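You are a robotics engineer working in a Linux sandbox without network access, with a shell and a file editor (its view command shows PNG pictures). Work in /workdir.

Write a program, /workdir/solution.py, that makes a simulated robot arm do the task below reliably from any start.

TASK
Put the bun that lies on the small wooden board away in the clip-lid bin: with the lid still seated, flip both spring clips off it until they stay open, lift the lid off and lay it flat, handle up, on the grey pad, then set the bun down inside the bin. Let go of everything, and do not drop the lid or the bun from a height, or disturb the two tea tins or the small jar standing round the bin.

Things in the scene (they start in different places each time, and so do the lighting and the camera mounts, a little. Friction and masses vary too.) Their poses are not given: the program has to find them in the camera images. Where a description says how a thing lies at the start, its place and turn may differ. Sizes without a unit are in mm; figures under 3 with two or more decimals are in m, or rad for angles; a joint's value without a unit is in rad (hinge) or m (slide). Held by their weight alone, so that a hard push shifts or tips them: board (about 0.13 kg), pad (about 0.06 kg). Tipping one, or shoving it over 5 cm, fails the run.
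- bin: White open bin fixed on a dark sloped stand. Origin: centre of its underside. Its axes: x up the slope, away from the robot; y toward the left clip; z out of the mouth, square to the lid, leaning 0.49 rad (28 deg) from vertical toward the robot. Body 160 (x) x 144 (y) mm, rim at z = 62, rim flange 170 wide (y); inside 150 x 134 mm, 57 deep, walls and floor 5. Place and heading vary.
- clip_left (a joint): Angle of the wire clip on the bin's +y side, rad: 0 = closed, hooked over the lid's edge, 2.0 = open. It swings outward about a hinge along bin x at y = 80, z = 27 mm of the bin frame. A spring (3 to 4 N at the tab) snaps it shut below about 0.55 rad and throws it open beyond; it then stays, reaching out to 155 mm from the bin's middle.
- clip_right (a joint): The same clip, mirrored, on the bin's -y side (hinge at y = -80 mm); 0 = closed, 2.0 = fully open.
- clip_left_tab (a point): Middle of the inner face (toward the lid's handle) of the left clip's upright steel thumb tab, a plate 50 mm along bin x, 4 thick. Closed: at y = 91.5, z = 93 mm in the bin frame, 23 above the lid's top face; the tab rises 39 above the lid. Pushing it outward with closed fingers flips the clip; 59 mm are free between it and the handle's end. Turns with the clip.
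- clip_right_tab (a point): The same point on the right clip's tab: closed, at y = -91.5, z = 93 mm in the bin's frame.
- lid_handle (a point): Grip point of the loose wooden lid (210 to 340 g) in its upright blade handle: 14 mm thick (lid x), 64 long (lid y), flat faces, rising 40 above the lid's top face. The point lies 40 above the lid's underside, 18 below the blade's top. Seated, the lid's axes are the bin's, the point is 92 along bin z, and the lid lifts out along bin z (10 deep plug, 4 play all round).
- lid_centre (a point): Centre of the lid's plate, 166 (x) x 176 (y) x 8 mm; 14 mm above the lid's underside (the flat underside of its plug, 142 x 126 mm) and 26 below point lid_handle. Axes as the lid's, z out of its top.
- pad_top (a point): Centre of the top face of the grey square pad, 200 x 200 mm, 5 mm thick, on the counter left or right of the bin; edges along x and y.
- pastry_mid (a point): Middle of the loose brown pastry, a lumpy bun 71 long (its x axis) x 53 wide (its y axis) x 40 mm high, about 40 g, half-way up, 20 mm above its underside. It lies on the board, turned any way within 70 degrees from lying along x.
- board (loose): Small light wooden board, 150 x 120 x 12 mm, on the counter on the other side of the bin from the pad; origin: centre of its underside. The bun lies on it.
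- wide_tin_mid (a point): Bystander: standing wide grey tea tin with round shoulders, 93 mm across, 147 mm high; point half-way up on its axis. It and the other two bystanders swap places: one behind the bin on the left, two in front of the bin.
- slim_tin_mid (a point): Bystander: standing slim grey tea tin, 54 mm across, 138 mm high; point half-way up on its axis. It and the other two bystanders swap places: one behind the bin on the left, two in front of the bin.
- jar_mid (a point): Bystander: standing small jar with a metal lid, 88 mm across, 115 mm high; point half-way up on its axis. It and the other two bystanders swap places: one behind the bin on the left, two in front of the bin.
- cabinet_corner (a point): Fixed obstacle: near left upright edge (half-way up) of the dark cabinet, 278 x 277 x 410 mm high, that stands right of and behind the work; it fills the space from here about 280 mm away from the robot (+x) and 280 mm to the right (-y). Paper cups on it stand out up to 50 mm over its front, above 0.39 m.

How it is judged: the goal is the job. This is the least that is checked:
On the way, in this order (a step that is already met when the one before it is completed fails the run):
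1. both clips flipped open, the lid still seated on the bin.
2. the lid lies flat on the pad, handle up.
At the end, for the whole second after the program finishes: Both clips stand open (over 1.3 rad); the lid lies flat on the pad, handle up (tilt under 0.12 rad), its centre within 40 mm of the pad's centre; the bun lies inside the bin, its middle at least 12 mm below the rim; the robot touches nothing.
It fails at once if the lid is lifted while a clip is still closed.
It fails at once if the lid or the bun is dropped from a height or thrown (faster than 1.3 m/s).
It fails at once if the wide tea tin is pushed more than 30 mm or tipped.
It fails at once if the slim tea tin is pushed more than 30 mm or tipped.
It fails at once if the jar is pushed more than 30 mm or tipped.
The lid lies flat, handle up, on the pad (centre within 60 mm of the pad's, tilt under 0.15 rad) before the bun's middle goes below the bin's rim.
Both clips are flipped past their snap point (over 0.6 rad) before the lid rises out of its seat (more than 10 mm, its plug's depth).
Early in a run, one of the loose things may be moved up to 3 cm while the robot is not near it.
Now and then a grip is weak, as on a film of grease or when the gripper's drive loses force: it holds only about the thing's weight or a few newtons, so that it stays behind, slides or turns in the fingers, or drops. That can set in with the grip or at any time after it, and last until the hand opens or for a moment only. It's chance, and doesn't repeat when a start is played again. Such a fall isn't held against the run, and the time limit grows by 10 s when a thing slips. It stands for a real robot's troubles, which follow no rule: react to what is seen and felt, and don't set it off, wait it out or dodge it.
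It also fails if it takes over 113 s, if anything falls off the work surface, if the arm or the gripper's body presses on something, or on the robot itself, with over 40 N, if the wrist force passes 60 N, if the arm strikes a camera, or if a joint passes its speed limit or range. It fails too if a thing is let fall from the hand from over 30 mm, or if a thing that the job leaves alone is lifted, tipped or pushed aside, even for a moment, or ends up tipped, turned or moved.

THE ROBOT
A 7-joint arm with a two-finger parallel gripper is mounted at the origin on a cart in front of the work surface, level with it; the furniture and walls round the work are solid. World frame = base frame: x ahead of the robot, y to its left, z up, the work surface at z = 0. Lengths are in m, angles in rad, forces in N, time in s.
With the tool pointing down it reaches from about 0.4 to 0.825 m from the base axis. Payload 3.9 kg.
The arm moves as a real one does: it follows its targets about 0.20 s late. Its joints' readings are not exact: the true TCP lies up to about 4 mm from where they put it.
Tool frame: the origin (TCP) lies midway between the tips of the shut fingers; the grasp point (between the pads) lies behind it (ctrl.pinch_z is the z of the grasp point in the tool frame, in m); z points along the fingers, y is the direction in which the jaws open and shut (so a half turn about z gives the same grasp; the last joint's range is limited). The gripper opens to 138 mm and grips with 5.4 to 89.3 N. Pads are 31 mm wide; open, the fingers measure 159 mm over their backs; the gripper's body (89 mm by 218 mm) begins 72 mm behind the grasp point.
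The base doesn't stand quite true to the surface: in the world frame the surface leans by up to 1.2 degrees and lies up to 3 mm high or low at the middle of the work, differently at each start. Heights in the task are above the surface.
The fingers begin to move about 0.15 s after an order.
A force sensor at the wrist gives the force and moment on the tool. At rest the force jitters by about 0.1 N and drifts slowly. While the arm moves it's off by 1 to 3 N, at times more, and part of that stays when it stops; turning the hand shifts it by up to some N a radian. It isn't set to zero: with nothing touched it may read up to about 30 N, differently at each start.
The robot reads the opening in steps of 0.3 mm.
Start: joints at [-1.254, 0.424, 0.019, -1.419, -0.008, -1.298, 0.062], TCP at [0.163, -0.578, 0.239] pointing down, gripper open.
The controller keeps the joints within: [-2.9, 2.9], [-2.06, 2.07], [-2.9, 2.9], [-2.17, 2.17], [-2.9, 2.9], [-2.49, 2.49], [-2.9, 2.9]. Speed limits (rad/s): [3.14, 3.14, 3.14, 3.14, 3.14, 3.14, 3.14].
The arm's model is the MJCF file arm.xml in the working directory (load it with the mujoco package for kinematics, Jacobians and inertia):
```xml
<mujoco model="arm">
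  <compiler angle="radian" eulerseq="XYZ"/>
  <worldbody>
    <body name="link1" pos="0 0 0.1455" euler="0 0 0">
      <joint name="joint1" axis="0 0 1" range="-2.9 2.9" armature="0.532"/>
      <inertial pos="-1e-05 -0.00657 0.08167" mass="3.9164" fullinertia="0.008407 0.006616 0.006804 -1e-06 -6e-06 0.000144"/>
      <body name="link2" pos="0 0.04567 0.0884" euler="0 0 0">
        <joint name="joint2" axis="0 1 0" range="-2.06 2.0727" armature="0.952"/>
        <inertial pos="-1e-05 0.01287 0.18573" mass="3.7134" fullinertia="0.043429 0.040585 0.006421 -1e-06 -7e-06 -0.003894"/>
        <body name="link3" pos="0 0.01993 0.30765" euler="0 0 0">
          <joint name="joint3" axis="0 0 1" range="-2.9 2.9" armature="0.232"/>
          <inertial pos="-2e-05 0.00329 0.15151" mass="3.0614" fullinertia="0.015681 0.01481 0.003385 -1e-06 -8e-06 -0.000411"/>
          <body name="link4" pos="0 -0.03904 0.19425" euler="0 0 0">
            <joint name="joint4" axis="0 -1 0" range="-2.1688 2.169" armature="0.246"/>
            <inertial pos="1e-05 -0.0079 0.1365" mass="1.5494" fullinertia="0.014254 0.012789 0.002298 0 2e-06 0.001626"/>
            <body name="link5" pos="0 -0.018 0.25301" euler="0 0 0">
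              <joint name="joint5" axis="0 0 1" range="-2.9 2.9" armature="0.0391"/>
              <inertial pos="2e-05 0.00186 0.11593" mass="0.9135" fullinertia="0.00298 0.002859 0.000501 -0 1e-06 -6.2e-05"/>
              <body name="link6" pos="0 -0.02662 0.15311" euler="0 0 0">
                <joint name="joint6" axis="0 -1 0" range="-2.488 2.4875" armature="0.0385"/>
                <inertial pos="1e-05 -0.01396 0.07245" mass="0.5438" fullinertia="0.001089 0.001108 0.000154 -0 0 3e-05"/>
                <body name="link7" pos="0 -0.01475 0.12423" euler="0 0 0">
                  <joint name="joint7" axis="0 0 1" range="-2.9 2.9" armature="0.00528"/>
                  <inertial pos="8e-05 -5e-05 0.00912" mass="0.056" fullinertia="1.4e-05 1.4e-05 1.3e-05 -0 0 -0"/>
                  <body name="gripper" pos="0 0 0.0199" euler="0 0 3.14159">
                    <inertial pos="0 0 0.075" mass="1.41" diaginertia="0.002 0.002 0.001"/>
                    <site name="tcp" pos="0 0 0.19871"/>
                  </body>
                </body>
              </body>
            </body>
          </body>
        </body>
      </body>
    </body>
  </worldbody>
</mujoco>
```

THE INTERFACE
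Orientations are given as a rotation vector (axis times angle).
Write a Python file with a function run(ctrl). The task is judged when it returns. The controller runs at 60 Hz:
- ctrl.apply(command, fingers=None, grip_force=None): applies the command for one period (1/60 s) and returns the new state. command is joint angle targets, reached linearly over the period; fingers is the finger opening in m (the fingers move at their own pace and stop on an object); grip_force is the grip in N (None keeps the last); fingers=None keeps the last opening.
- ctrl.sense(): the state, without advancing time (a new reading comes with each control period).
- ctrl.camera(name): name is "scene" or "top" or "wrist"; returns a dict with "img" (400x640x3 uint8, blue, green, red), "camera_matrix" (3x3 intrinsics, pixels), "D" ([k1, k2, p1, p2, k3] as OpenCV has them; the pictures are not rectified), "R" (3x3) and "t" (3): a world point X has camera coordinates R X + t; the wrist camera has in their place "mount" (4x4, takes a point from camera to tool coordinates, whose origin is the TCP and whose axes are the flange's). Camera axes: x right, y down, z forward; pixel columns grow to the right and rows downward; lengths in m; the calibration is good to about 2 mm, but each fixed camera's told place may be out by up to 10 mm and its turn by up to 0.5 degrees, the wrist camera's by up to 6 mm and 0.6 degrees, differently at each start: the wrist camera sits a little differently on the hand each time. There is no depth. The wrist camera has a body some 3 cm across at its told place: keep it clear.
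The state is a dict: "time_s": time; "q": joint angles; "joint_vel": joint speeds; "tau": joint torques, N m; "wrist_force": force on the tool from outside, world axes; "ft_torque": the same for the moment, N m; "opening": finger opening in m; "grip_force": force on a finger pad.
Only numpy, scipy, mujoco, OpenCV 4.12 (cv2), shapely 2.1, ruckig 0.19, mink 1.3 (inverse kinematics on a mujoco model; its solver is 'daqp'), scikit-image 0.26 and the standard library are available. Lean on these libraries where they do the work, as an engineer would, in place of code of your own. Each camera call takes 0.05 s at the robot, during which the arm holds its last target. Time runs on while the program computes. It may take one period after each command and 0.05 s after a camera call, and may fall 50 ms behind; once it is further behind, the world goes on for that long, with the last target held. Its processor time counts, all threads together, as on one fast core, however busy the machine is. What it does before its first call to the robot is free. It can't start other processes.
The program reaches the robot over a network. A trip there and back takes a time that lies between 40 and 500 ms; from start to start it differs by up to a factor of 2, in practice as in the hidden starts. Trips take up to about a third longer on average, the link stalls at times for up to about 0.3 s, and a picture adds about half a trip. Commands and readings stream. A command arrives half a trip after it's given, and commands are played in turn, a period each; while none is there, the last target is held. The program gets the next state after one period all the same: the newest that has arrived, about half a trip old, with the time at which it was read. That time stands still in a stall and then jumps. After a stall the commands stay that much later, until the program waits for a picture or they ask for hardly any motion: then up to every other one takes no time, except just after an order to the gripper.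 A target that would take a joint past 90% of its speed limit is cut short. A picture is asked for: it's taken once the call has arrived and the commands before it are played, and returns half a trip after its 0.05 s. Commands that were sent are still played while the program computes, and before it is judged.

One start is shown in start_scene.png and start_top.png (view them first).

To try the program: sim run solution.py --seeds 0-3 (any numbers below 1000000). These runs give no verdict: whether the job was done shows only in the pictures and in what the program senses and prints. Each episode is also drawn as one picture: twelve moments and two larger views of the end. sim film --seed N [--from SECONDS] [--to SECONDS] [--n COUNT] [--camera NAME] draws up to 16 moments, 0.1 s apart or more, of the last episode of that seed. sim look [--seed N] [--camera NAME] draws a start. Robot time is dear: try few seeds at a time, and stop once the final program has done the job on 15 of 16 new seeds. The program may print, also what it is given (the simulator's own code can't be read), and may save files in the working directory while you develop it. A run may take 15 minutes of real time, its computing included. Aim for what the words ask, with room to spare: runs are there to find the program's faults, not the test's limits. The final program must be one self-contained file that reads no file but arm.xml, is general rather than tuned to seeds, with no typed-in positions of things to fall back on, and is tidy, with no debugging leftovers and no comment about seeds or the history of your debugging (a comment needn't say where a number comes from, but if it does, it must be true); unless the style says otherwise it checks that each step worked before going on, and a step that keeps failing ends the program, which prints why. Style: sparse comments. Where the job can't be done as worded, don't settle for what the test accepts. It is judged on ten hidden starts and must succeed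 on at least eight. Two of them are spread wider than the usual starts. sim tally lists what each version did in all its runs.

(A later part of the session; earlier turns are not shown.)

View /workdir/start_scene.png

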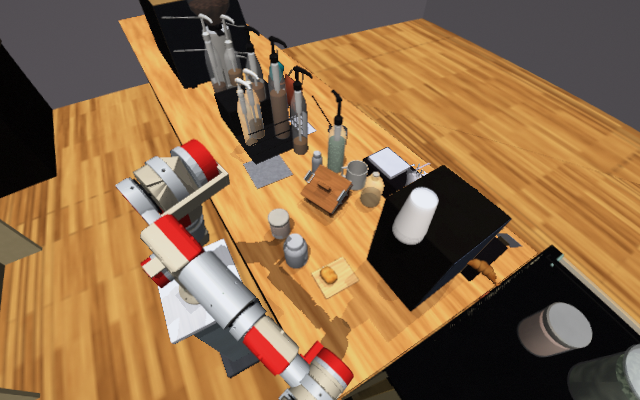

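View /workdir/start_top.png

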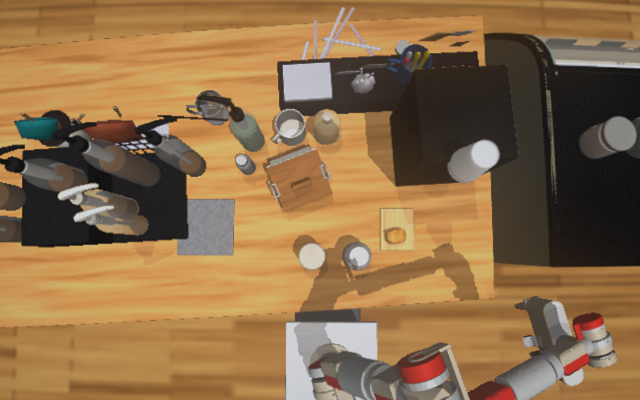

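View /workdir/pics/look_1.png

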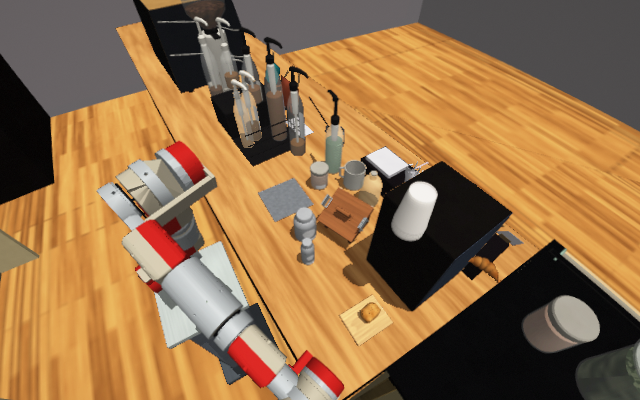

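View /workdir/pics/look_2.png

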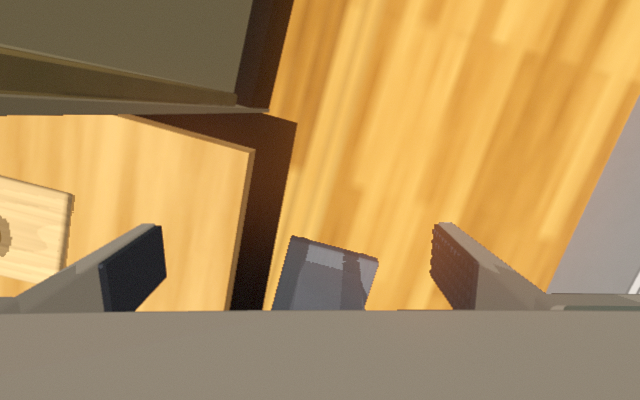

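```bash
cd /workdir; mkdir -p dev data; cat > dev/probe.py <<'E'
import numpy as np, pickle, time, os
def run(ctrl):
    s=ctrl.sense(); print(s, ctrl.pinch_z, [a for a in dir(ctrl) if not a.startswith('_')])
    d={}
    for n in ('scene','top','wrist'):
        c=ctrl.camera(n); d[n]=c
        print(n,{k:np.round(v,4).tolist() for k,v in c.items() if k!='img'}, ctrl.sense()['time_s'])
    pickle.dump(d,open('/workdir/data/probe_%d.pkl'%int(time.time()*10%1e7),'wb'))
E
sim run dev/probe.py --seeds 0; ls data pics
for s in 2 3 4 5 6 7 8 9 10 11 12 13; do sim look --seed $s --camera top; done
```

```text
seed 0: ran (2.41 s)
  peaks (forces smoothed over 0.04 s; joint_speed as a share of its limit): {'wrist_N': 2.77, 'joint_speed': 0.01}
  printed:
    {'time_s': 0.0, 'q': array([-1.24966475,  0.43333111,  0.02621882, -1.42760485, -0.00528501,
           -1.29597341,  0.0572907 ]), 'joint_vel': array([ 0.00063665, -0.03982173, -0.00639871,  0.02191775, -0.00468945,
            0.00707646, -0.00010273]), 'tau': array([-8.63194783e-01, -2.77729424e+01, -1.11454441e+00,  1.21923564e+01,
           -9.86738490e-01, -7.52443135e-02,  4.46074604e-03]), 'wrist_force': array([  4.93350718,   9.53765919, -15.97911635]), 'ft_torque': array([ 0.31262408, -0.01615395,  0.08527595]), 'grip_force': 0.0, 'opening': 0.13754} -0.0115 ['Unreachable', 'apply', 'camera', 'pinch_z', 'sense']
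    scene {'camera_matrix': [[280.1574, 0.0, 318.1526], [0.0, 280.1574, 202.2508], [0.0, 0.0, 1.0]], 'D': [-0.045, 0.0, 0.0, 0.0, 0.0], 'R': [[0.861, -0.5077, -0.0309], [-0.4103, -0.6572, -0.6323], [0.3007, 0.557, -0.7741]], 't': [-0.4444, 0.3094, 1.0865]} 0.2583
    top {'camera_matrix': [[414.5606, 0.0, 323.222], [0.0, 414.5606, 210.291], [0.0, 0.0, 1.0]], 'D': [-0.0626, 0.0, 0.0, 0.0, 0.0], 'R': [[-0.0002, -1.0, -0.0096], [-0.995, 0.0011, -0.0995], [0.0995, 0.0096, -0.995]], 't': [0.0376, 0.5671, 1.414]} 0.6333
    wrist {'camera_matrix': [[362.423, 0.0, 320.2359], [0.0, 362.423, 196.4748], [0.0, 0.0, 1.0]], 'D': [0.0242, 0.0, 0.0, 0.0, 0.0], 'mount': [[-0.0004, -0.9737, -0.2278, 0.0676], [1.0, -0.0003, -0.0006, 0.0083], [0.0005, -0.2278, 0.9737, -0.1795], [0.0, 0.0, 0.0, 1.0]]} 1.0167
1 run
data:
probe_2144104.pkl

pics:
look_1.png
look_2.png
picture: /workdir/pics/look_3.png
picture: /workdir/pics/look_4.png
picture: /workdir/pics/look_5.png
picture: /workdir/pics/look_6.png
picture: /workdir/pics/look_7.png
picture: /workdir/pics/look_8.png
picture: /workdir/pics/look_9.png
picture: /workdir/pics/look_10.png
picture: /workdir/pics/look_11.png
picture: /workdir/pics/look_12.png
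picture: /workdir/pics/look_13.png
picture: /workdir/pics/look_14.png
```

```bash
cd /workdir; python -c "
import cv2,numpy as np
im=[cv2.resize(cv2.imread(f'pics/look_{i}.png')[70:330,130:520],None,fx=1.6,fy=1.6,interpolation=cv2.INTER_CUBIC) for i in range(3,15)]
cv2.imwrite('data/m.png',np.vstack([np.hstack(im[i:i+3]) for i in range(0,12,3)]))"
```

View /workdir/data/m.png

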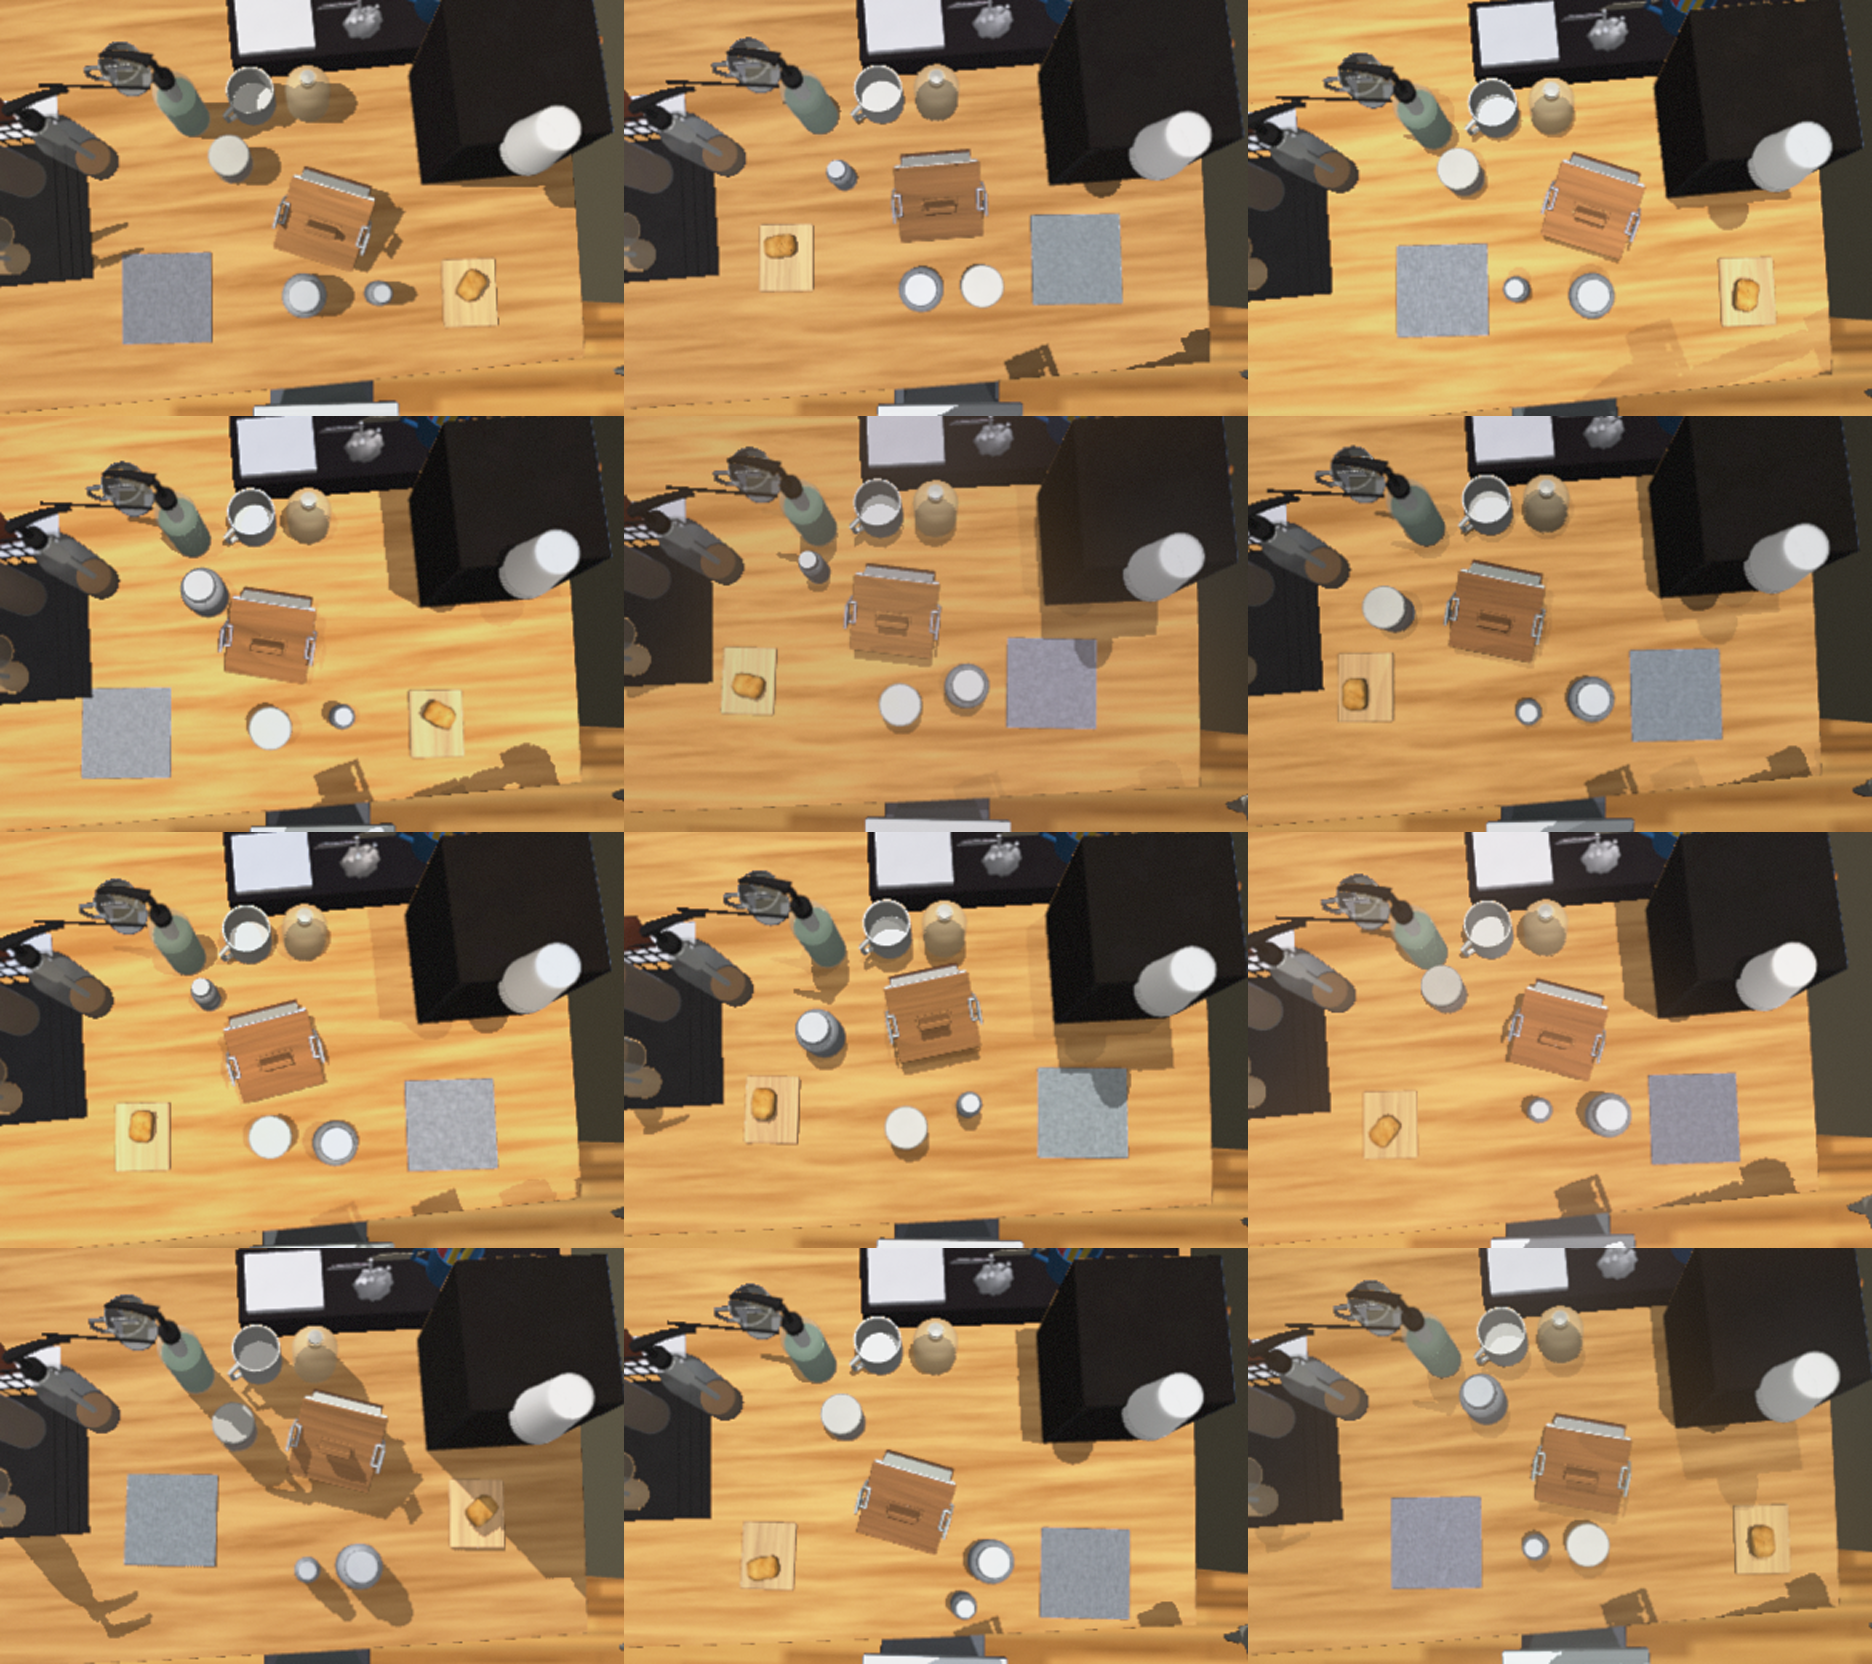

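```bash
cd /workdir; cat > dev/ortho.py <<'E'
import cv2,numpy as np,pickle,glob
d=pickle.load(open(glob.glob('data/probe_*')[0],'rb'))
def proj(c,X):
    return cv2.projectPoints(np.asarray(X,float).reshape(-1,3),cv2.Rodrigues(np.array(c['R']))[0],np.array(c['t']),np.array(c['camera_matrix']),np.array(c['D']))[0].reshape(-1,2)
out=[]
for n in('top','scene'):
    c=d[n]; print(-np.array(c['R']).T@c['t'])
    xs=np.arange(1.2,0.1,-.00125);ys=np.arange(.9,-.8,-.00125)
    X,Y=np.meshgrid(xs,ys,indexing='ij')
    p=proj(c,np.stack([X,Y,0*X],-1)).reshape(*X.shape,2).astype('f')
    im=cv2.remap(c['img'],p[...,0],p[...,1],cv2.INTER_CUBIC)
    for i in range(0,len(xs),80): cv2.line(im,(0,i),(2000,i),(0,255,0));cv2.putText(im,'%.1f'%xs[i],(0,i),0,.5,(255,255,255))
    for i in range(0,len(ys),80): cv2.line(im,(i,0),(i,2000),(0,255,0));cv2.putText(im,'%.1f'%ys[i],(i,14),0,.5,(255,255,255))
    out.append(im)
cv2.imwrite('data/o.png',out[0]);
cv2.imwrite('data/o2.png',cv2.resize(d['scene']['img'][0:330,150:530],None,fx=4,fy=4,interpolation=cv2.INTER_CUBIC))
E
python dev/ortho.py
```

View /workdir/data/o.png

View /workdir/data/o2.png

```text
[0.42362365 0.02337845 1.46369869]
[ 0.18282396 -0.62747444  1.02302519]
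```

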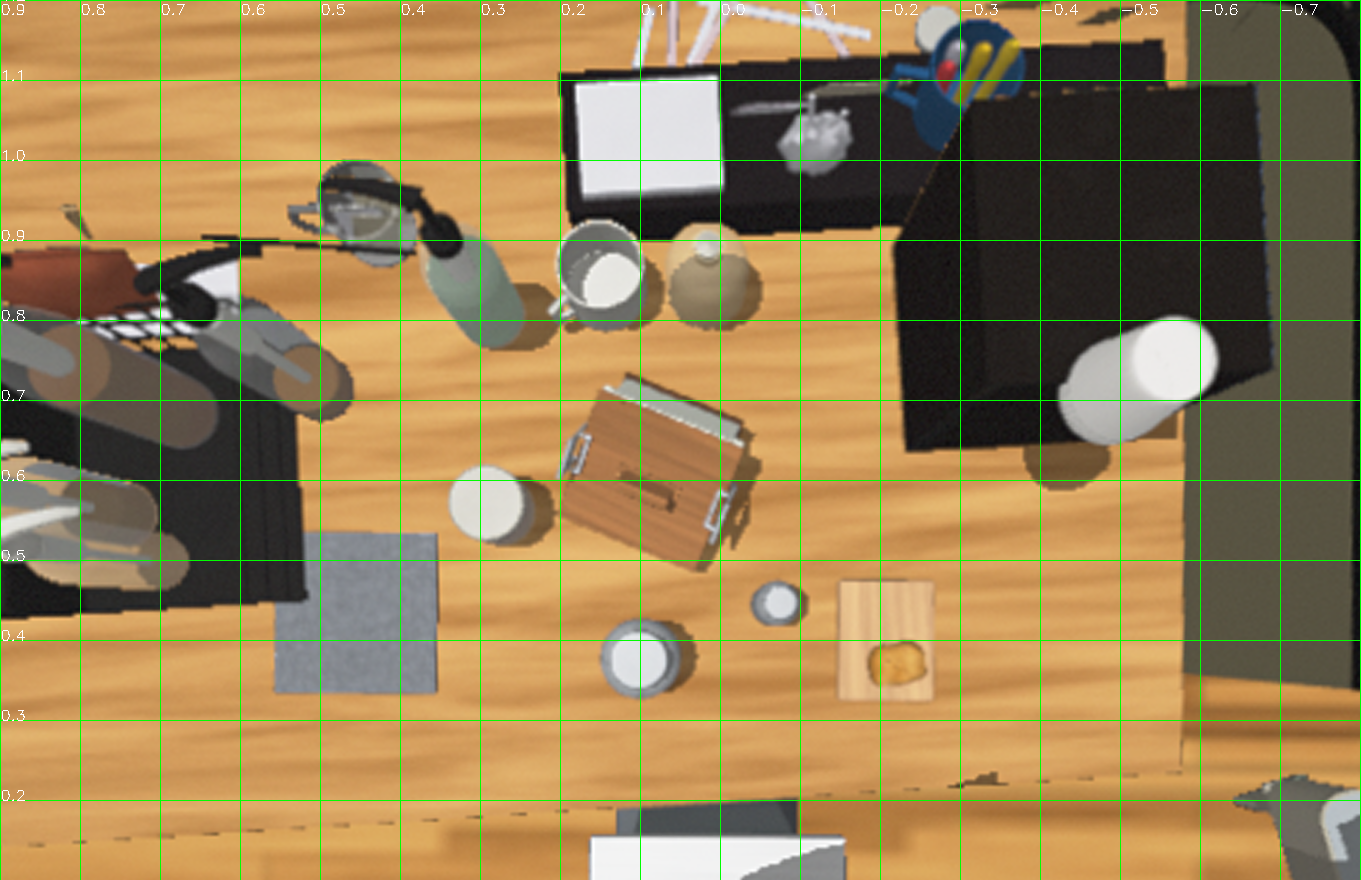

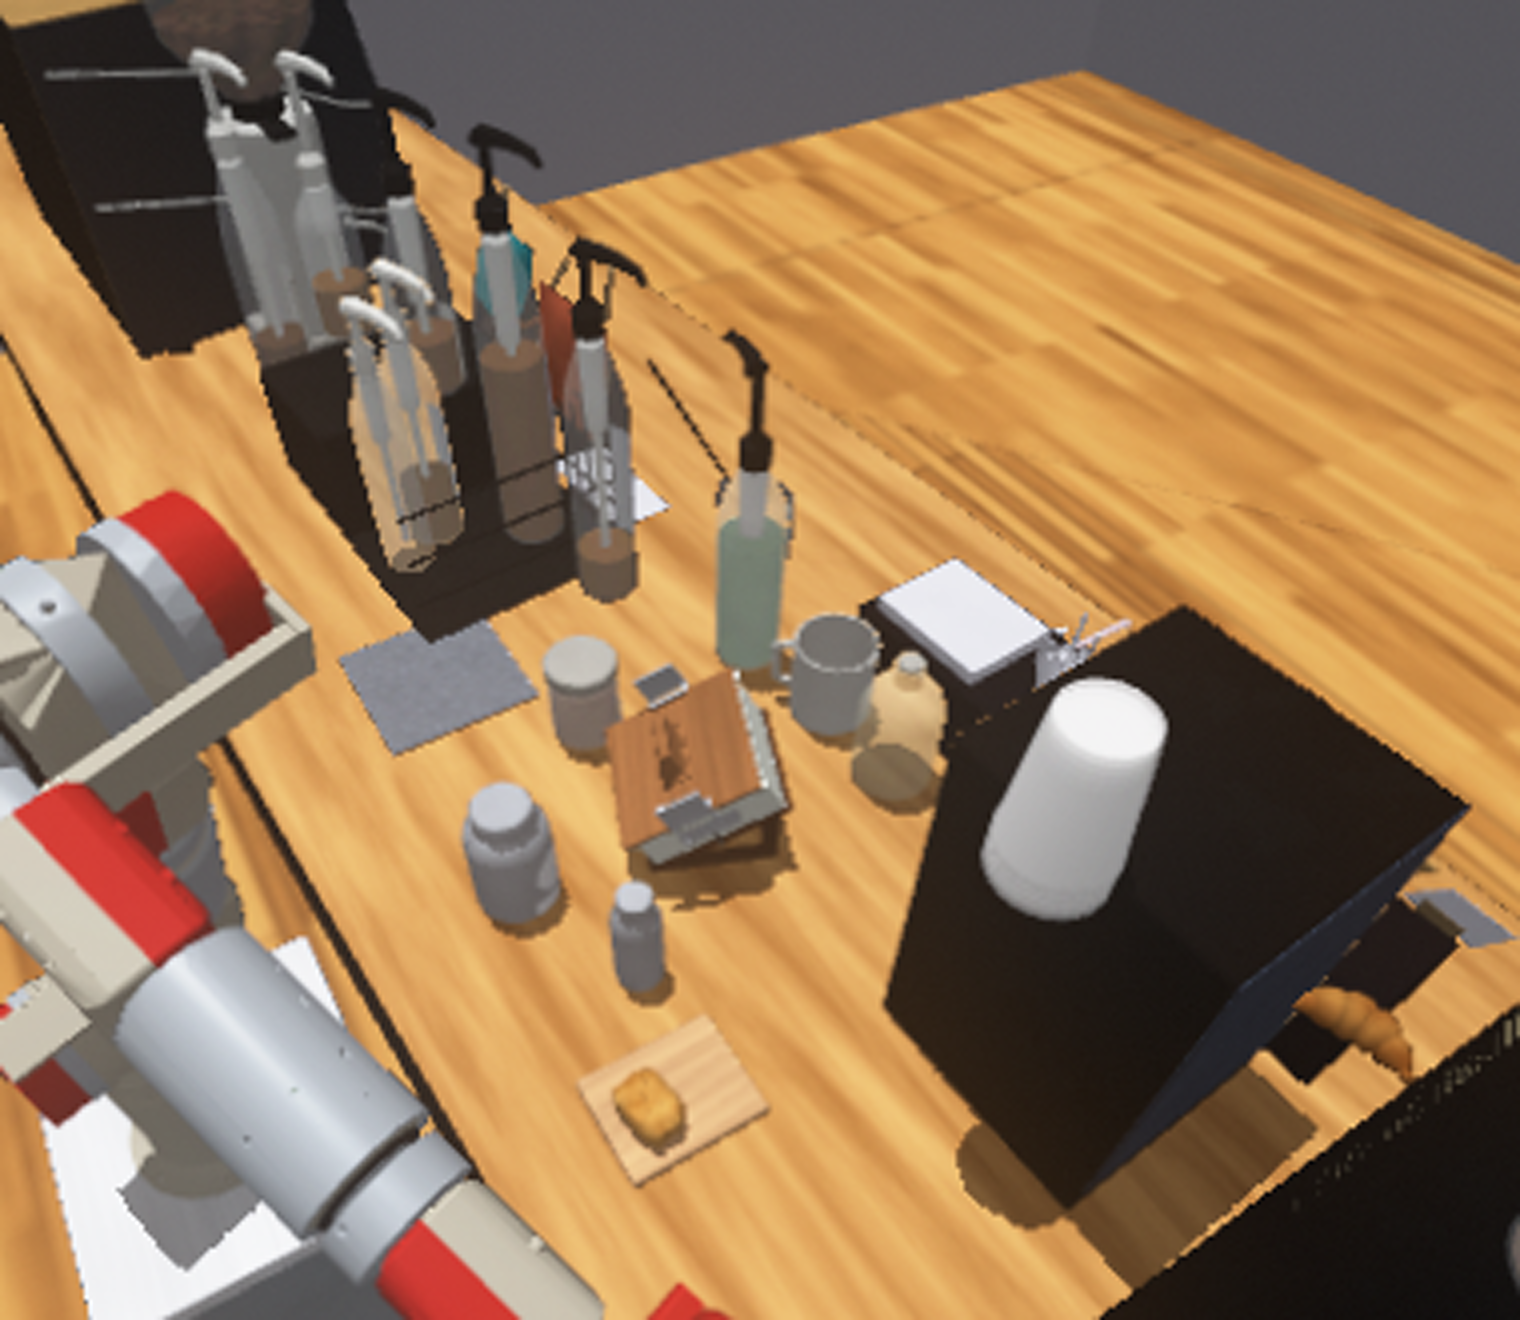

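```bash
cd /workdir; python -c "
import cv2,numpy as np
def f(i,k):
    a=cv2.GaussianBlur(cv2.imread(f'pics/look_{i}.png').astype('f'),(0,0),.7)[70:330,130:520]+3
    L=np.log(a)
    rg=L[...,2]-L[...,1]; gb=L[...,1]-L[...,0]
    v=[(rg-np.median(rg))/.5+.5,(gb-np.median(gb))/1.2+.5][k]
    return cv2.resize(cv2.applyColorMap(np.clip(v*255,0,255).astype('u1'),cv2.COLORMAP_TURBO),None,fx=1.2,fy=1.2)
im=[f(i,k) for i in range(3,15) for k in (0,1)]
cv2.imwrite('data/m.png',np.vstack([np.hstack(im[i:i+4]) for i in range(0,24,4)]))
import mujoco
m=mujoco.MjModel.from_xml_path('arm.xml');d=mujoco.MjData(m);d.qpos[:]=[-1.254,0.424,0.019,-1.419,-0.008,-1.298,0.062];mujoco.mj_forward(m,d);print(d.site_xpos,d.site_xmat.reshape(3,3).round(2),d.xpos.round(3))
"
```

View /workdir/data/m.png

```text
[[ 0.16292033 -0.57759764  0.23890928]] [[ 0.27 -0.96  0.  ]
 [-0.96 -0.27 -0.  ]
 [ 0.   -0.   -1.  ]] [[ 0.     0.     0.   ]
 [ 0.     0.     0.146]
 [ 0.043  0.014  0.234]
 [ 0.102 -0.1    0.514]
 [ 0.09  -0.189  0.691]
 [ 0.153 -0.425  0.623]
 [ 0.177 -0.573  0.582]
 [ 0.163 -0.577  0.458]
 [ 0.163 -0.577  0.438]]
```

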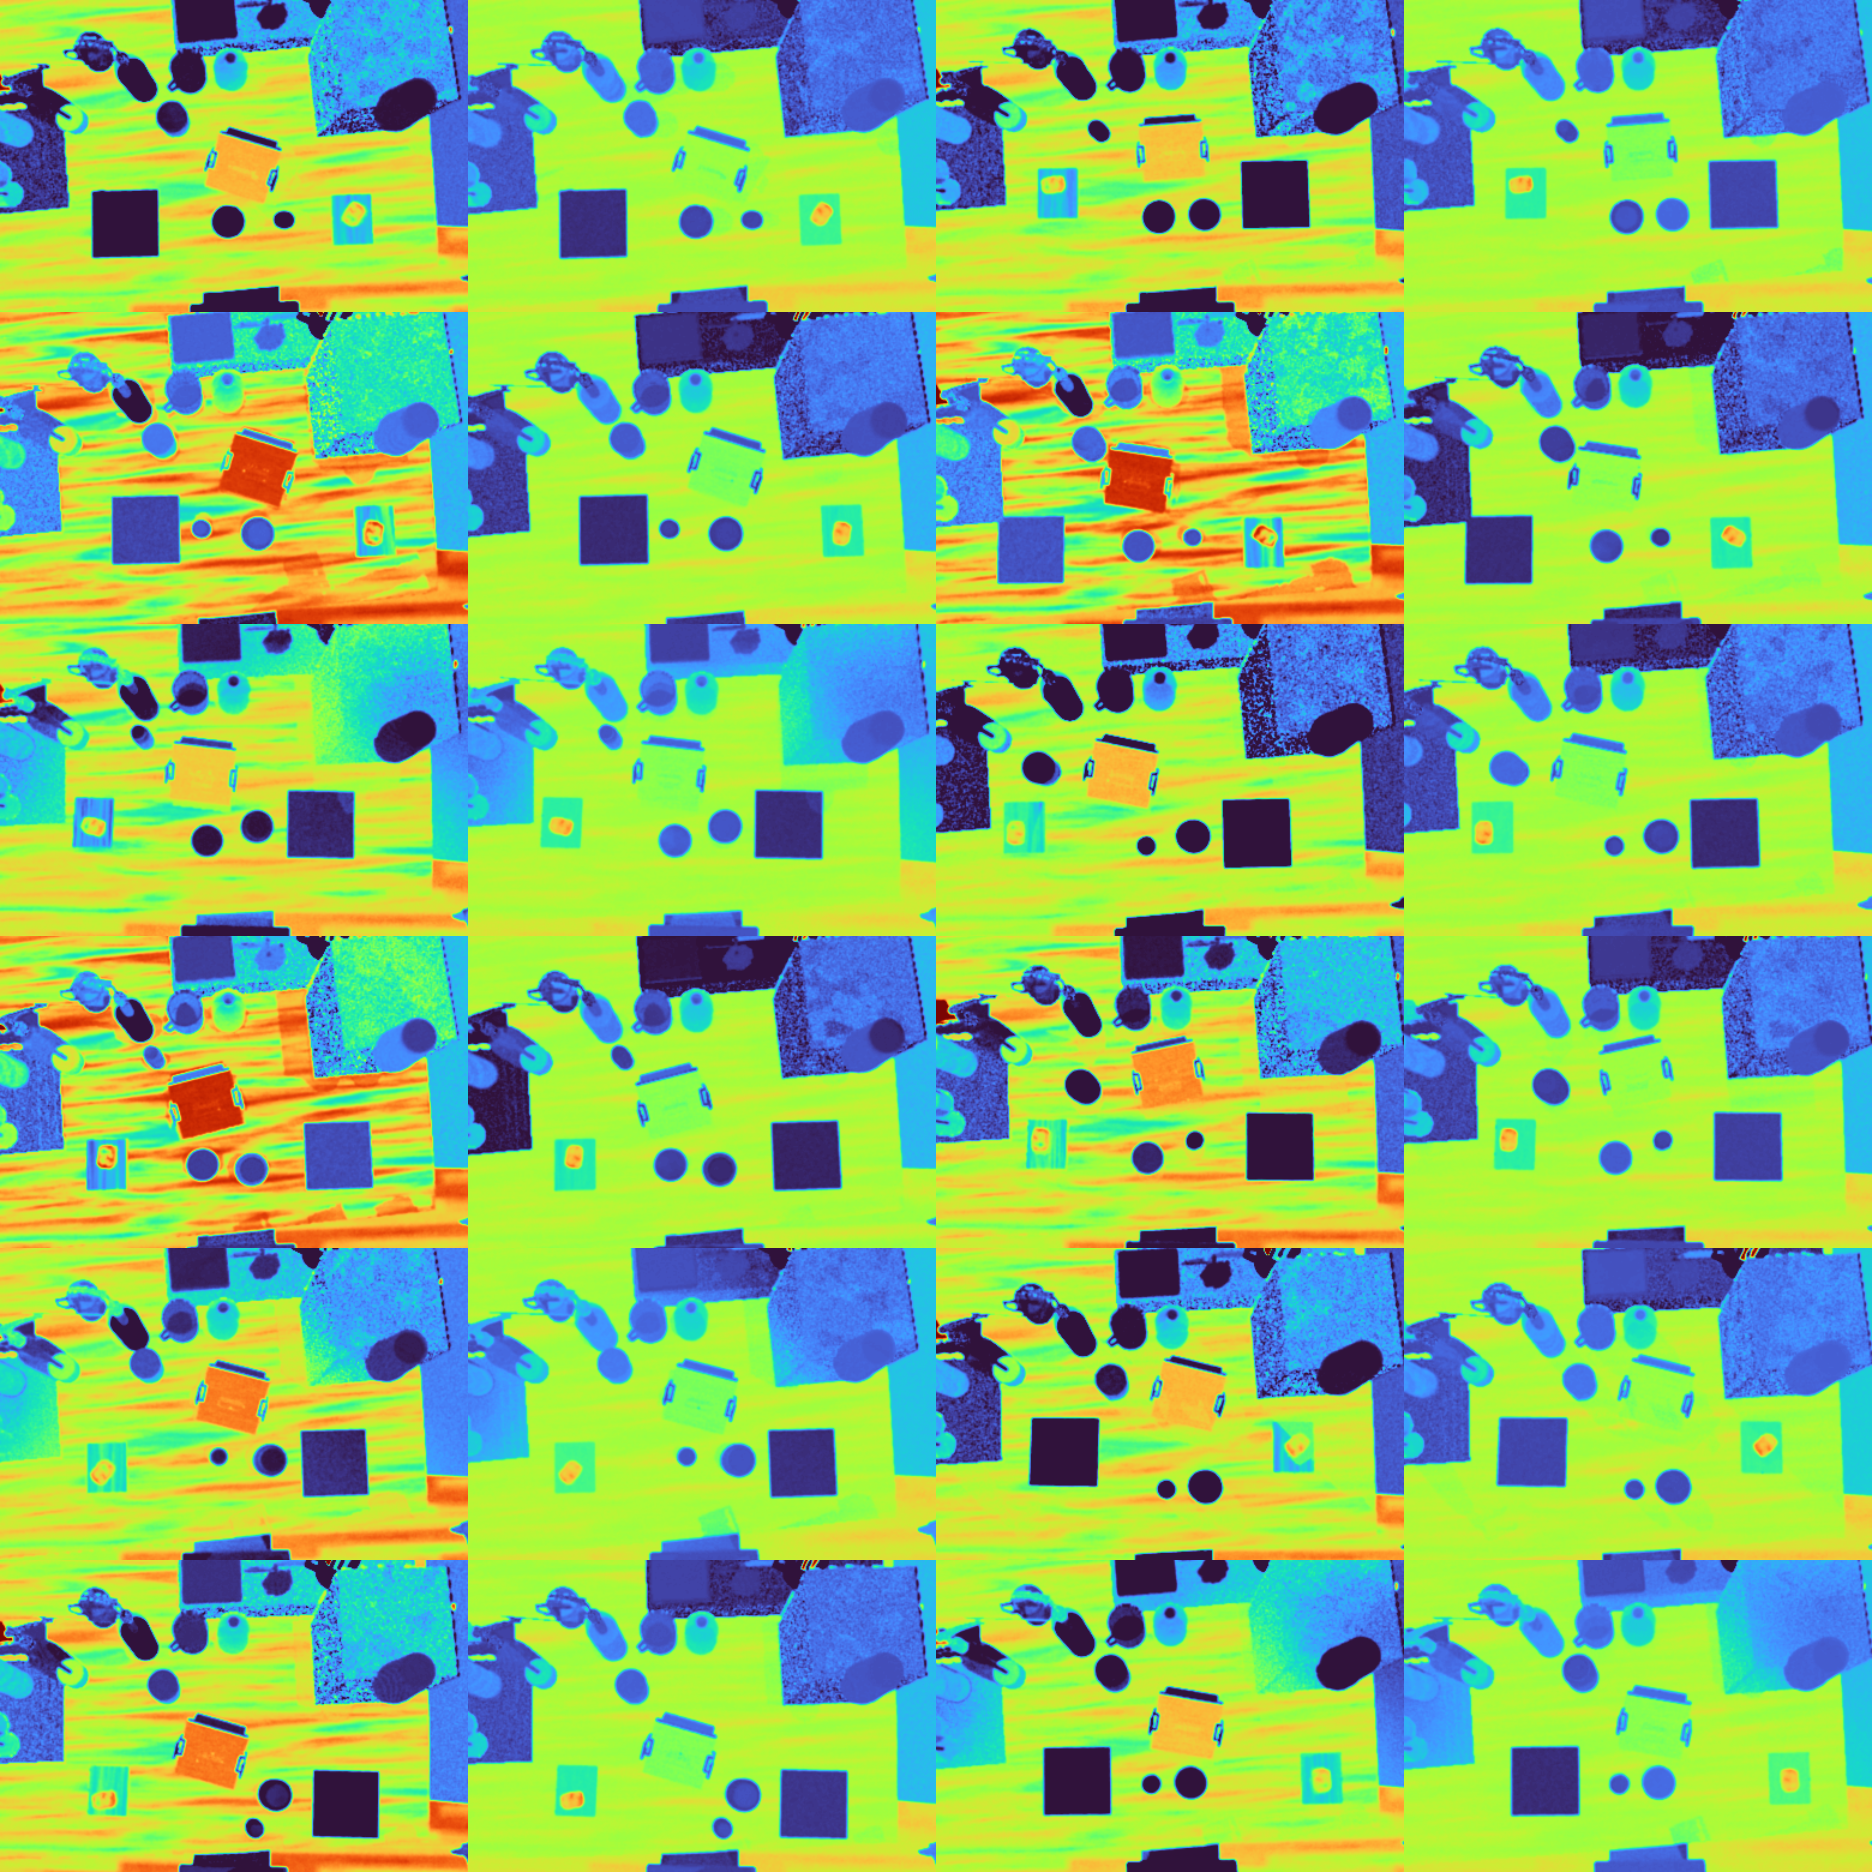

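```bash
cd /workdir; python -c "
import cv2,numpy as np
def f(i):
    a=cv2.GaussianBlur(cv2.imread(f'pics/look_{i}.png').astype('f'),(0,0),.7)[70:330,130:520]
    B,G,R=a.transpose(2,0,1)
    h=(G-B)/np.maximum(R-B,8)
    print(i,np.median(h),np.median(a.reshape(-1,3),0))
    v=(h-.2)/.7
    return cv2.resize(cv2.applyColorMap(np.clip(v*255,0,255).astype('u1'),cv2.COLORMAP_TURBO),None,fx=1.2,fy=1.2)
im=[f(i) for i in range(3,15)]
cv2.imwrite('data/m.png',np.vstack([np.hstack(im[i:i+4]) for i in range(0,12,4)]))
"
```

View /workdir/data/m.png

```text
3 0.53149164 [ 88.795975 149.76743  205.57852 ]
4 0.5235105 [ 91.0323  150.16486 201.9578 ]
5 0.56633073 [ 98.570435 166.96939  218.00293 ]
6 0.5553129 [ 93.865326 162.49374  210.08961 ]
7 0.5229759 [ 86.07236 141.5904  186.93864]
8 0.5310974 [ 82.828476 140.60783  188.19347 ]
9 0.55844593 [ 93.90491 165.69604 217.82   ]
10 0.54216814 [ 92.06267 157.40387 210.23227]
11 0.53191423 [ 95.59961 156.70122 212.63847]
12 0.5244302 [ 86.34031 140.68494 169.17685]
13 0.5517869 [ 95.46417 158.68323 213.75491]
14 0.5399922 [ 90.03621 149.06775 195.42685]
```

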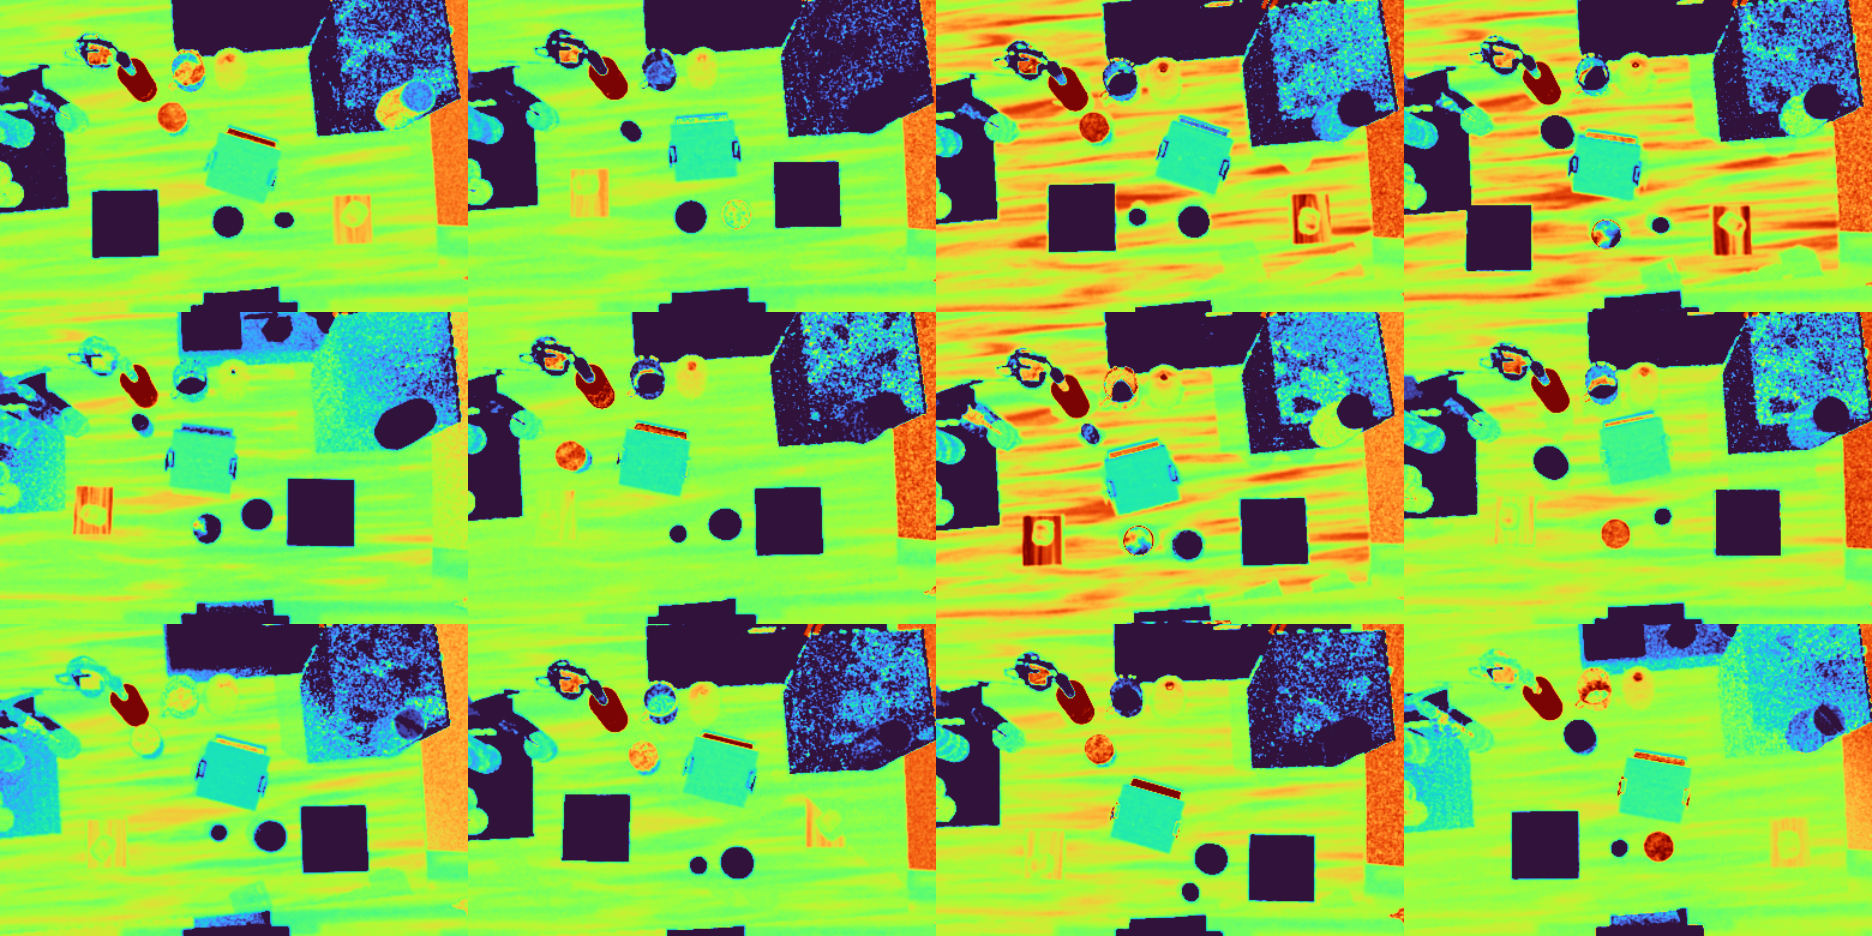

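```bash
cd /workdir; cat > dev/collect.py <<'E'
import numpy as np, pickle, time, cv2, mujoco, mink
from scipy.spatial.transform import Rotation as Rot
M=mujoco.MjModel.from_xml_path('/workdir/arm.xml'); cfg=mink.Configuration(M)
task=mink.FrameTask('tcp','site',1.,.4,lm_damping=.01); post=mink.PostureTask(M,[0,0,.01,0,0,0,0]); post.set_target(np.zeros(7))
lim=[mink.ConfigurationLimit(M,min_distance_from_limits=.02)]
def fk(q):
    cfg.update(q); return cfg.get_transform_frame_to_world('tcp','site').as_matrix()
def ik(T,q):
    cfg.update(q); task.set_target(mink.SE3.from_matrix(T))
    for i in range(60):
        v=mink.solve_ik(cfg,[task,post],1.,'daqp',damping=1e-5,limits=lim); v*=min(1,.3/(abs(v).max()+1e-9)); cfg.integrate_inplace(v,1.)
        if abs(v).max()<1e-4:break
    return cfg.q.copy(),np.linalg.norm(task.compute_error(cfg))
def pose(p,R):
    T=np.eye(4);T[:3,:3]=R;T[:3,3]=p;return T
Rz=lambda a:Rot.from_euler('z',a).as_matrix(); Ry=lambda a:Rot.from_euler('y',a).as_matrix()
DOWN=np.diag([1.,-1,-1])
def ortho(c,z):
    X,Y=np.meshgrid(np.arange(.25,.78,.004),np.arange(-.54,.6,.004),indexing='ij')
    p=cv2.projectPoints(np.stack([X,Y,0*X+z],-1).reshape(-1,3),cv2.Rodrigues(np.array(c['R']))[0],np.array(c['t']),np.array(c['camera_matrix']),np.array(c['D']))[0].reshape(*X.shape,2).astype('f')
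    return cv2.remap(cv2.GaussianBlur(c['img'].astype('f'),(0,0),.8),p[...,0],p[...,1],1),X,Y
def big(m,k,X,Y):
    m=cv2.morphologyEx(m.astype('u1'),cv2.MORPH_OPEN,np.ones((k,k),'u1'))
    n,l,s,c=cv2.connectedComponentsWithStats(m); i=1+s[1:,4].argmax()
    return cv2.minAreaRect(np.c_[X[l==i],Y[l==i]].astype('f'))
def run(ctrl):
    log=[];views=[]
    def shot(tag,n='wrist'):
        c=ctrl.camera(n); s=ctrl.sense(); views.append((tag,n,c,s,q.copy()))
        return c
    q=np.array(ctrl.sense()['q'])
    def step(qq,**k):
        s=ctrl.apply(qq,**k); log.append((qq.copy(),s))
    def go(T):
        nonlocal q
        q1,e=ik(T,q); print('ik',np.round(q1,2),round(e,4))
        n=int(60*max(.6,abs((q1-q)*[1,1,1,1,1,.8,.55]).max()/.7))
        for s in np.linspace(0,1,n): step(q+(q1-q)*s**3*(10-15*s+6*s*s))
        q=q1
        for i in range(40): step(q)
    top=shot('start','top'); shot('start','scene'); shot('start')
    a,X,Y=ortho(top,.11); B,G,R=a.transpose(2,0,1); h=(G-B)/np.maximum(R-B,8)
    (x,y),wh,an=big((h<.485)&(h>.33)&(R-B>.35*R)&(abs(Y)<.35),7,X,Y); yaw=np.radians((an+45)%90-45); print('lid',x,y,wh,yaw)
    a,X,Y=ortho(top,.0); B,G,R=a.transpose(2,0,1); gb=np.log((G+3)/(B+3))
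    pad=big((gb<.2)&(G>70)&(X<.62),31,X,Y)[0]; bun=big((gb>np.median(gb)+.08)&(X<.6)&(X>.28),5,X,Y)[0]; print(pad,bun)
    go(pose([.25,-.38,.3],Rz(-1)@DOWN))
    go(pose([.45,-.05,.3],DOWN))
    Rb=Rz(yaw)@Ry(-.49); c=np.array([x,y,.11])
    go(pose(c+[0,0,.17],Rz(yaw)@DOWN)); shot('v0')
    go(pose(c+[0,0,.17],Rz(yaw+1.57)@DOWN)); shot('v1')
    go(pose(c+Rb[:,2]*.13+[0,0,.02],Rz(yaw)@Ry(-.35)@Rz(1.57)@DOWN)); shot('v2')
    go(pose(c+Rb[:,2]*.13+[0,0,.02],Rz(yaw)@Ry(-.35)@DOWN)); shot('v3')
    go(pose(c+Rb[:,2]*.13+[0,0,.02],Rz(yaw)@Ry(-.35)@Rz(-1.57)@DOWN)); shot('v4')
    for o in (.07,0,.138):
        for i in range(80): step(q,fingers=o,grip_force=20)
        shot('f%g'%o)
    for tag,p in (('pad',pad),('bun',bun)):
        go(pose([.45,0,.3],DOWN))
        go(pose([p[0],np.clip(p[1],-.42,.4),.22],DOWN)); shot(tag)
    pickle.dump((views,log),open('/workdir/data/col_%d.pkl'%int(time.time()*10%1e7),'wb'))
E
time sim run dev/collect.py --seeds 0,4,6,11 || time sim run dev/collect.py --seeds 0-3; ls data pics
```

```text
seed 0: ran (29.3 s)
  peaks (forces smoothed over 0.04 s; joint_speed as a share of its limit): {'wrist_N': 8.02, 'joint_speed': 0.75}
  printed:
    lid 0.5862758755683899 0.0846896693110466 (0.17975308001041412, 0.15152744948863983) -0.38050619812195985
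    (0.4359999895095825, 0.4359999895095825) (0.3700000047683716, -0.2199999988079071)
    ik [-0.92  0.11  0.   -1.68 -0.   -1.35  0.08] 0.0
    ik [-0.04  0.11  0.   -1.68 -0.   -1.35 -0.04] 0.0
    ik [ 0.2   0.39  0.   -1.36 -0.   -1.39  0.58] 0.0
    ik [ 0.2   0.39  0.   -1.36 -0.   -1.39 -0.99] 0.0
    ik [ 0.41  0.15 -0.   -1.87 -0.32 -0.9  -0.6 ] 0.0
    ik [ 0.41  0.15 -0.   -1.87 -0.32 -0.9   0.97] 0.0
    ik [ 0.41  0.15 -0.   -1.87 -0.32 -0.9   2.54] 0.0
    ik [ 0.07  0.11 -0.   -1.69  0.   -1.35  0.07] 0.0
    ik [ 0.8   0.42  0.   -1.47 -0.   -1.25  0.8 ] 0.0
    ik [ 0.07  0.11 -0.   -1.69  0.   -1.35  0.07] 0.0
    ik [-0.46  0.12 -0.   -1.88  0.   -1.14 -0.46] 0.0
seed 4: ran (28.62 s)
  peaks (forces smoothed over 0.04 s; joint_speed as a share of its limit): {'wrist_N': 7.89, 'joint_speed': 0.73}
  printed:
    lid 0.5874000191688538 -0.05379999428987503 (0.17202788591384888, 0.15558405220508575) -0.3217504728881957
    (0.4359999895095825, 0.27399998903274536) (0.4020000100135803, -0.39399999380111694)
    ik [-0.92  0.11  0.   -1.68 -0.   -1.35  0.08] 0.0
    ik [-0.04  0.11  0.   -1.68 -0.   -1.35 -0.04] 0.0
    ik [-0.04  0.39  0.   -1.37 -0.   -1.38  0.29] 0.0
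    ik [-0.04  0.39  0.   -1.37 -0.   -1.38 -1.28] 0.0
    ik [ 0.08  0.09 -0.   -1.92 -0.19 -0.81 -1.06] 0.0
    ik [ 0.08  0.09 -0.   -1.92 -0.19 -0.81  0.51] 0.0
    ik [ 0.08  0.09 -0.   -1.92 -0.19 -0.81  2.08] 0.0
    ik [ 0.07  0.11  0.   -1.69 -0.   -1.35  0.07] 0.0
    ik [ 0.62  0.28  0.   -1.68 -0.   -1.18  0.62] 0.0
    ik [ 0.07  0.11 -0.   -1.69  0.   -1.35  0.07] 0.0
    ik [-0.72  0.37 -0.   -1.55  0.   -1.22 -0.72] 0.0
seed 6: ran (29.83 s)
  peaks (forces smoothed over 0.04 s; joint_speed as a share of its limit): {'wrist_N': 7.99, 'joint_speed': 0.75}
  printed:
    lid 0.5885046720504761 0.0990830808877945 (0.16973824799060822, 0.15154407918453217) -0.05549867922059728
    (0.45799997448921204, -0.25199997425079346) (0.43400001525878906, 0.4300000071525574)
    ik [-0.92  0.11  0.   -1.68 -0.   -1.35  0.08] 0.0
    ik [-0.04  0.11  0.   -1.68 -0.   -1.35 -0.04] 0.0
    ik [ 0.22  0.4   0.   -1.35 -0.   -1.39  0.28] 0.0
    ik [ 0.22  0.4   0.   -1.35 -0.   -1.39 -1.29] 0.0
    ik [ 0.34  0.1  -0.   -1.91 -0.18 -0.81 -1.08] 0.0
    ik [ 0.34  0.1  -0.   -1.91 -0.18 -0.81  0.49] 0.0
    ik [ 0.34  0.1  -0.   -1.91 -0.18 -0.81  2.06] 0.0
    ik [ 0.07  0.11 -0.   -1.69  0.   -1.35  0.07] 0.0
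    ik [-0.44  0.29 -0.   -1.66  0.   -1.19 -0.44] 0.0
    ik [ 0.07  0.11  0.   -1.69 -0.   -1.35  0.07] 0.0
    ik [ 0.8   0.42  0.   -1.48 -0.   -1.25  0.8 ] 0.0
seed 11: ran (30.05 s)
  peaks (forces smoothed over 0.04 s; joint_speed as a share of its limit): {'wrist_N': 6.73, 'joint_speed': 0.74}
  printed:
    lid 0.6093881726264954 -0.02675291895866394 (0.17658141255378723, 0.15792538225650787) -0.21866936078726165
    (0.4599999785423279, 0.32999998331069946) (0.4880000054836273, -0.3499999940395355)
    ik [-0.92  0.11  0.   -1.68 -0.   -1.35  0.08] 0.0
    ik [-0.04  0.11  0.   -1.68 -0.   -1.35 -0.04] 0.0
    ik [ 0.01  0.43  0.   -1.31 -0.   -1.4   0.23] 0.0
    ik [ 0.01  0.43  0.   -1.31 -0.   -1.4  -1.34] 0.0
    ik [ 0.1   0.13 -0.   -1.88 -0.15 -0.81 -1.16] 0.0
    ik [ 0.1   0.13 -0.   -1.88 -0.15 -0.81  0.41] 0.0
    ik [ 0.1   0.13 -0.   -1.88 -0.15 -0.81  1.98] 0.0
    ik [ 0.07  0.11  0.   -1.69 -0.   -1.35  0.07] 0.0
    ik [ 0.68  0.37  0.   -1.54 -0.   -1.22  0.68] 0.0
    ik [ 0.07  0.11 -0.   -1.69  0.   -1.35  0.07] 0.0
    ik [-0.57  0.44 -0.   -1.45  0.   -1.26 -0.57] 0.0
seed 0 drawn, picture: /workdir/pics/film_5_0.png
seed 4 drawn, picture: /workdir/pics/film_5_4.png
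seed 6 drawn, picture: /workdir/pics/film_5_6.png
seed 11 drawn, picture: /workdir/pics/film_5_11.png
4 run
data:
col_2146727.pkl
col_2146732.pkl
col_2146734.pkl
col_2146741.pkl
m.png
o.png
o2.png
probe_2144104.pkl

pics:
film_5_0.png
film_5_11.png
film_5_4.png
film_5_6.png
look_1.png
look_10.png
look_11.png
look_12.png
look_13.png
look_14.png
look_2.png
look_3.png
look_4.png
look_5.png
look_6.png
look_7.png
look_8.png
look_9.png

real	0m54.269s
user	0m0.040s
sys	0m0.004s
```

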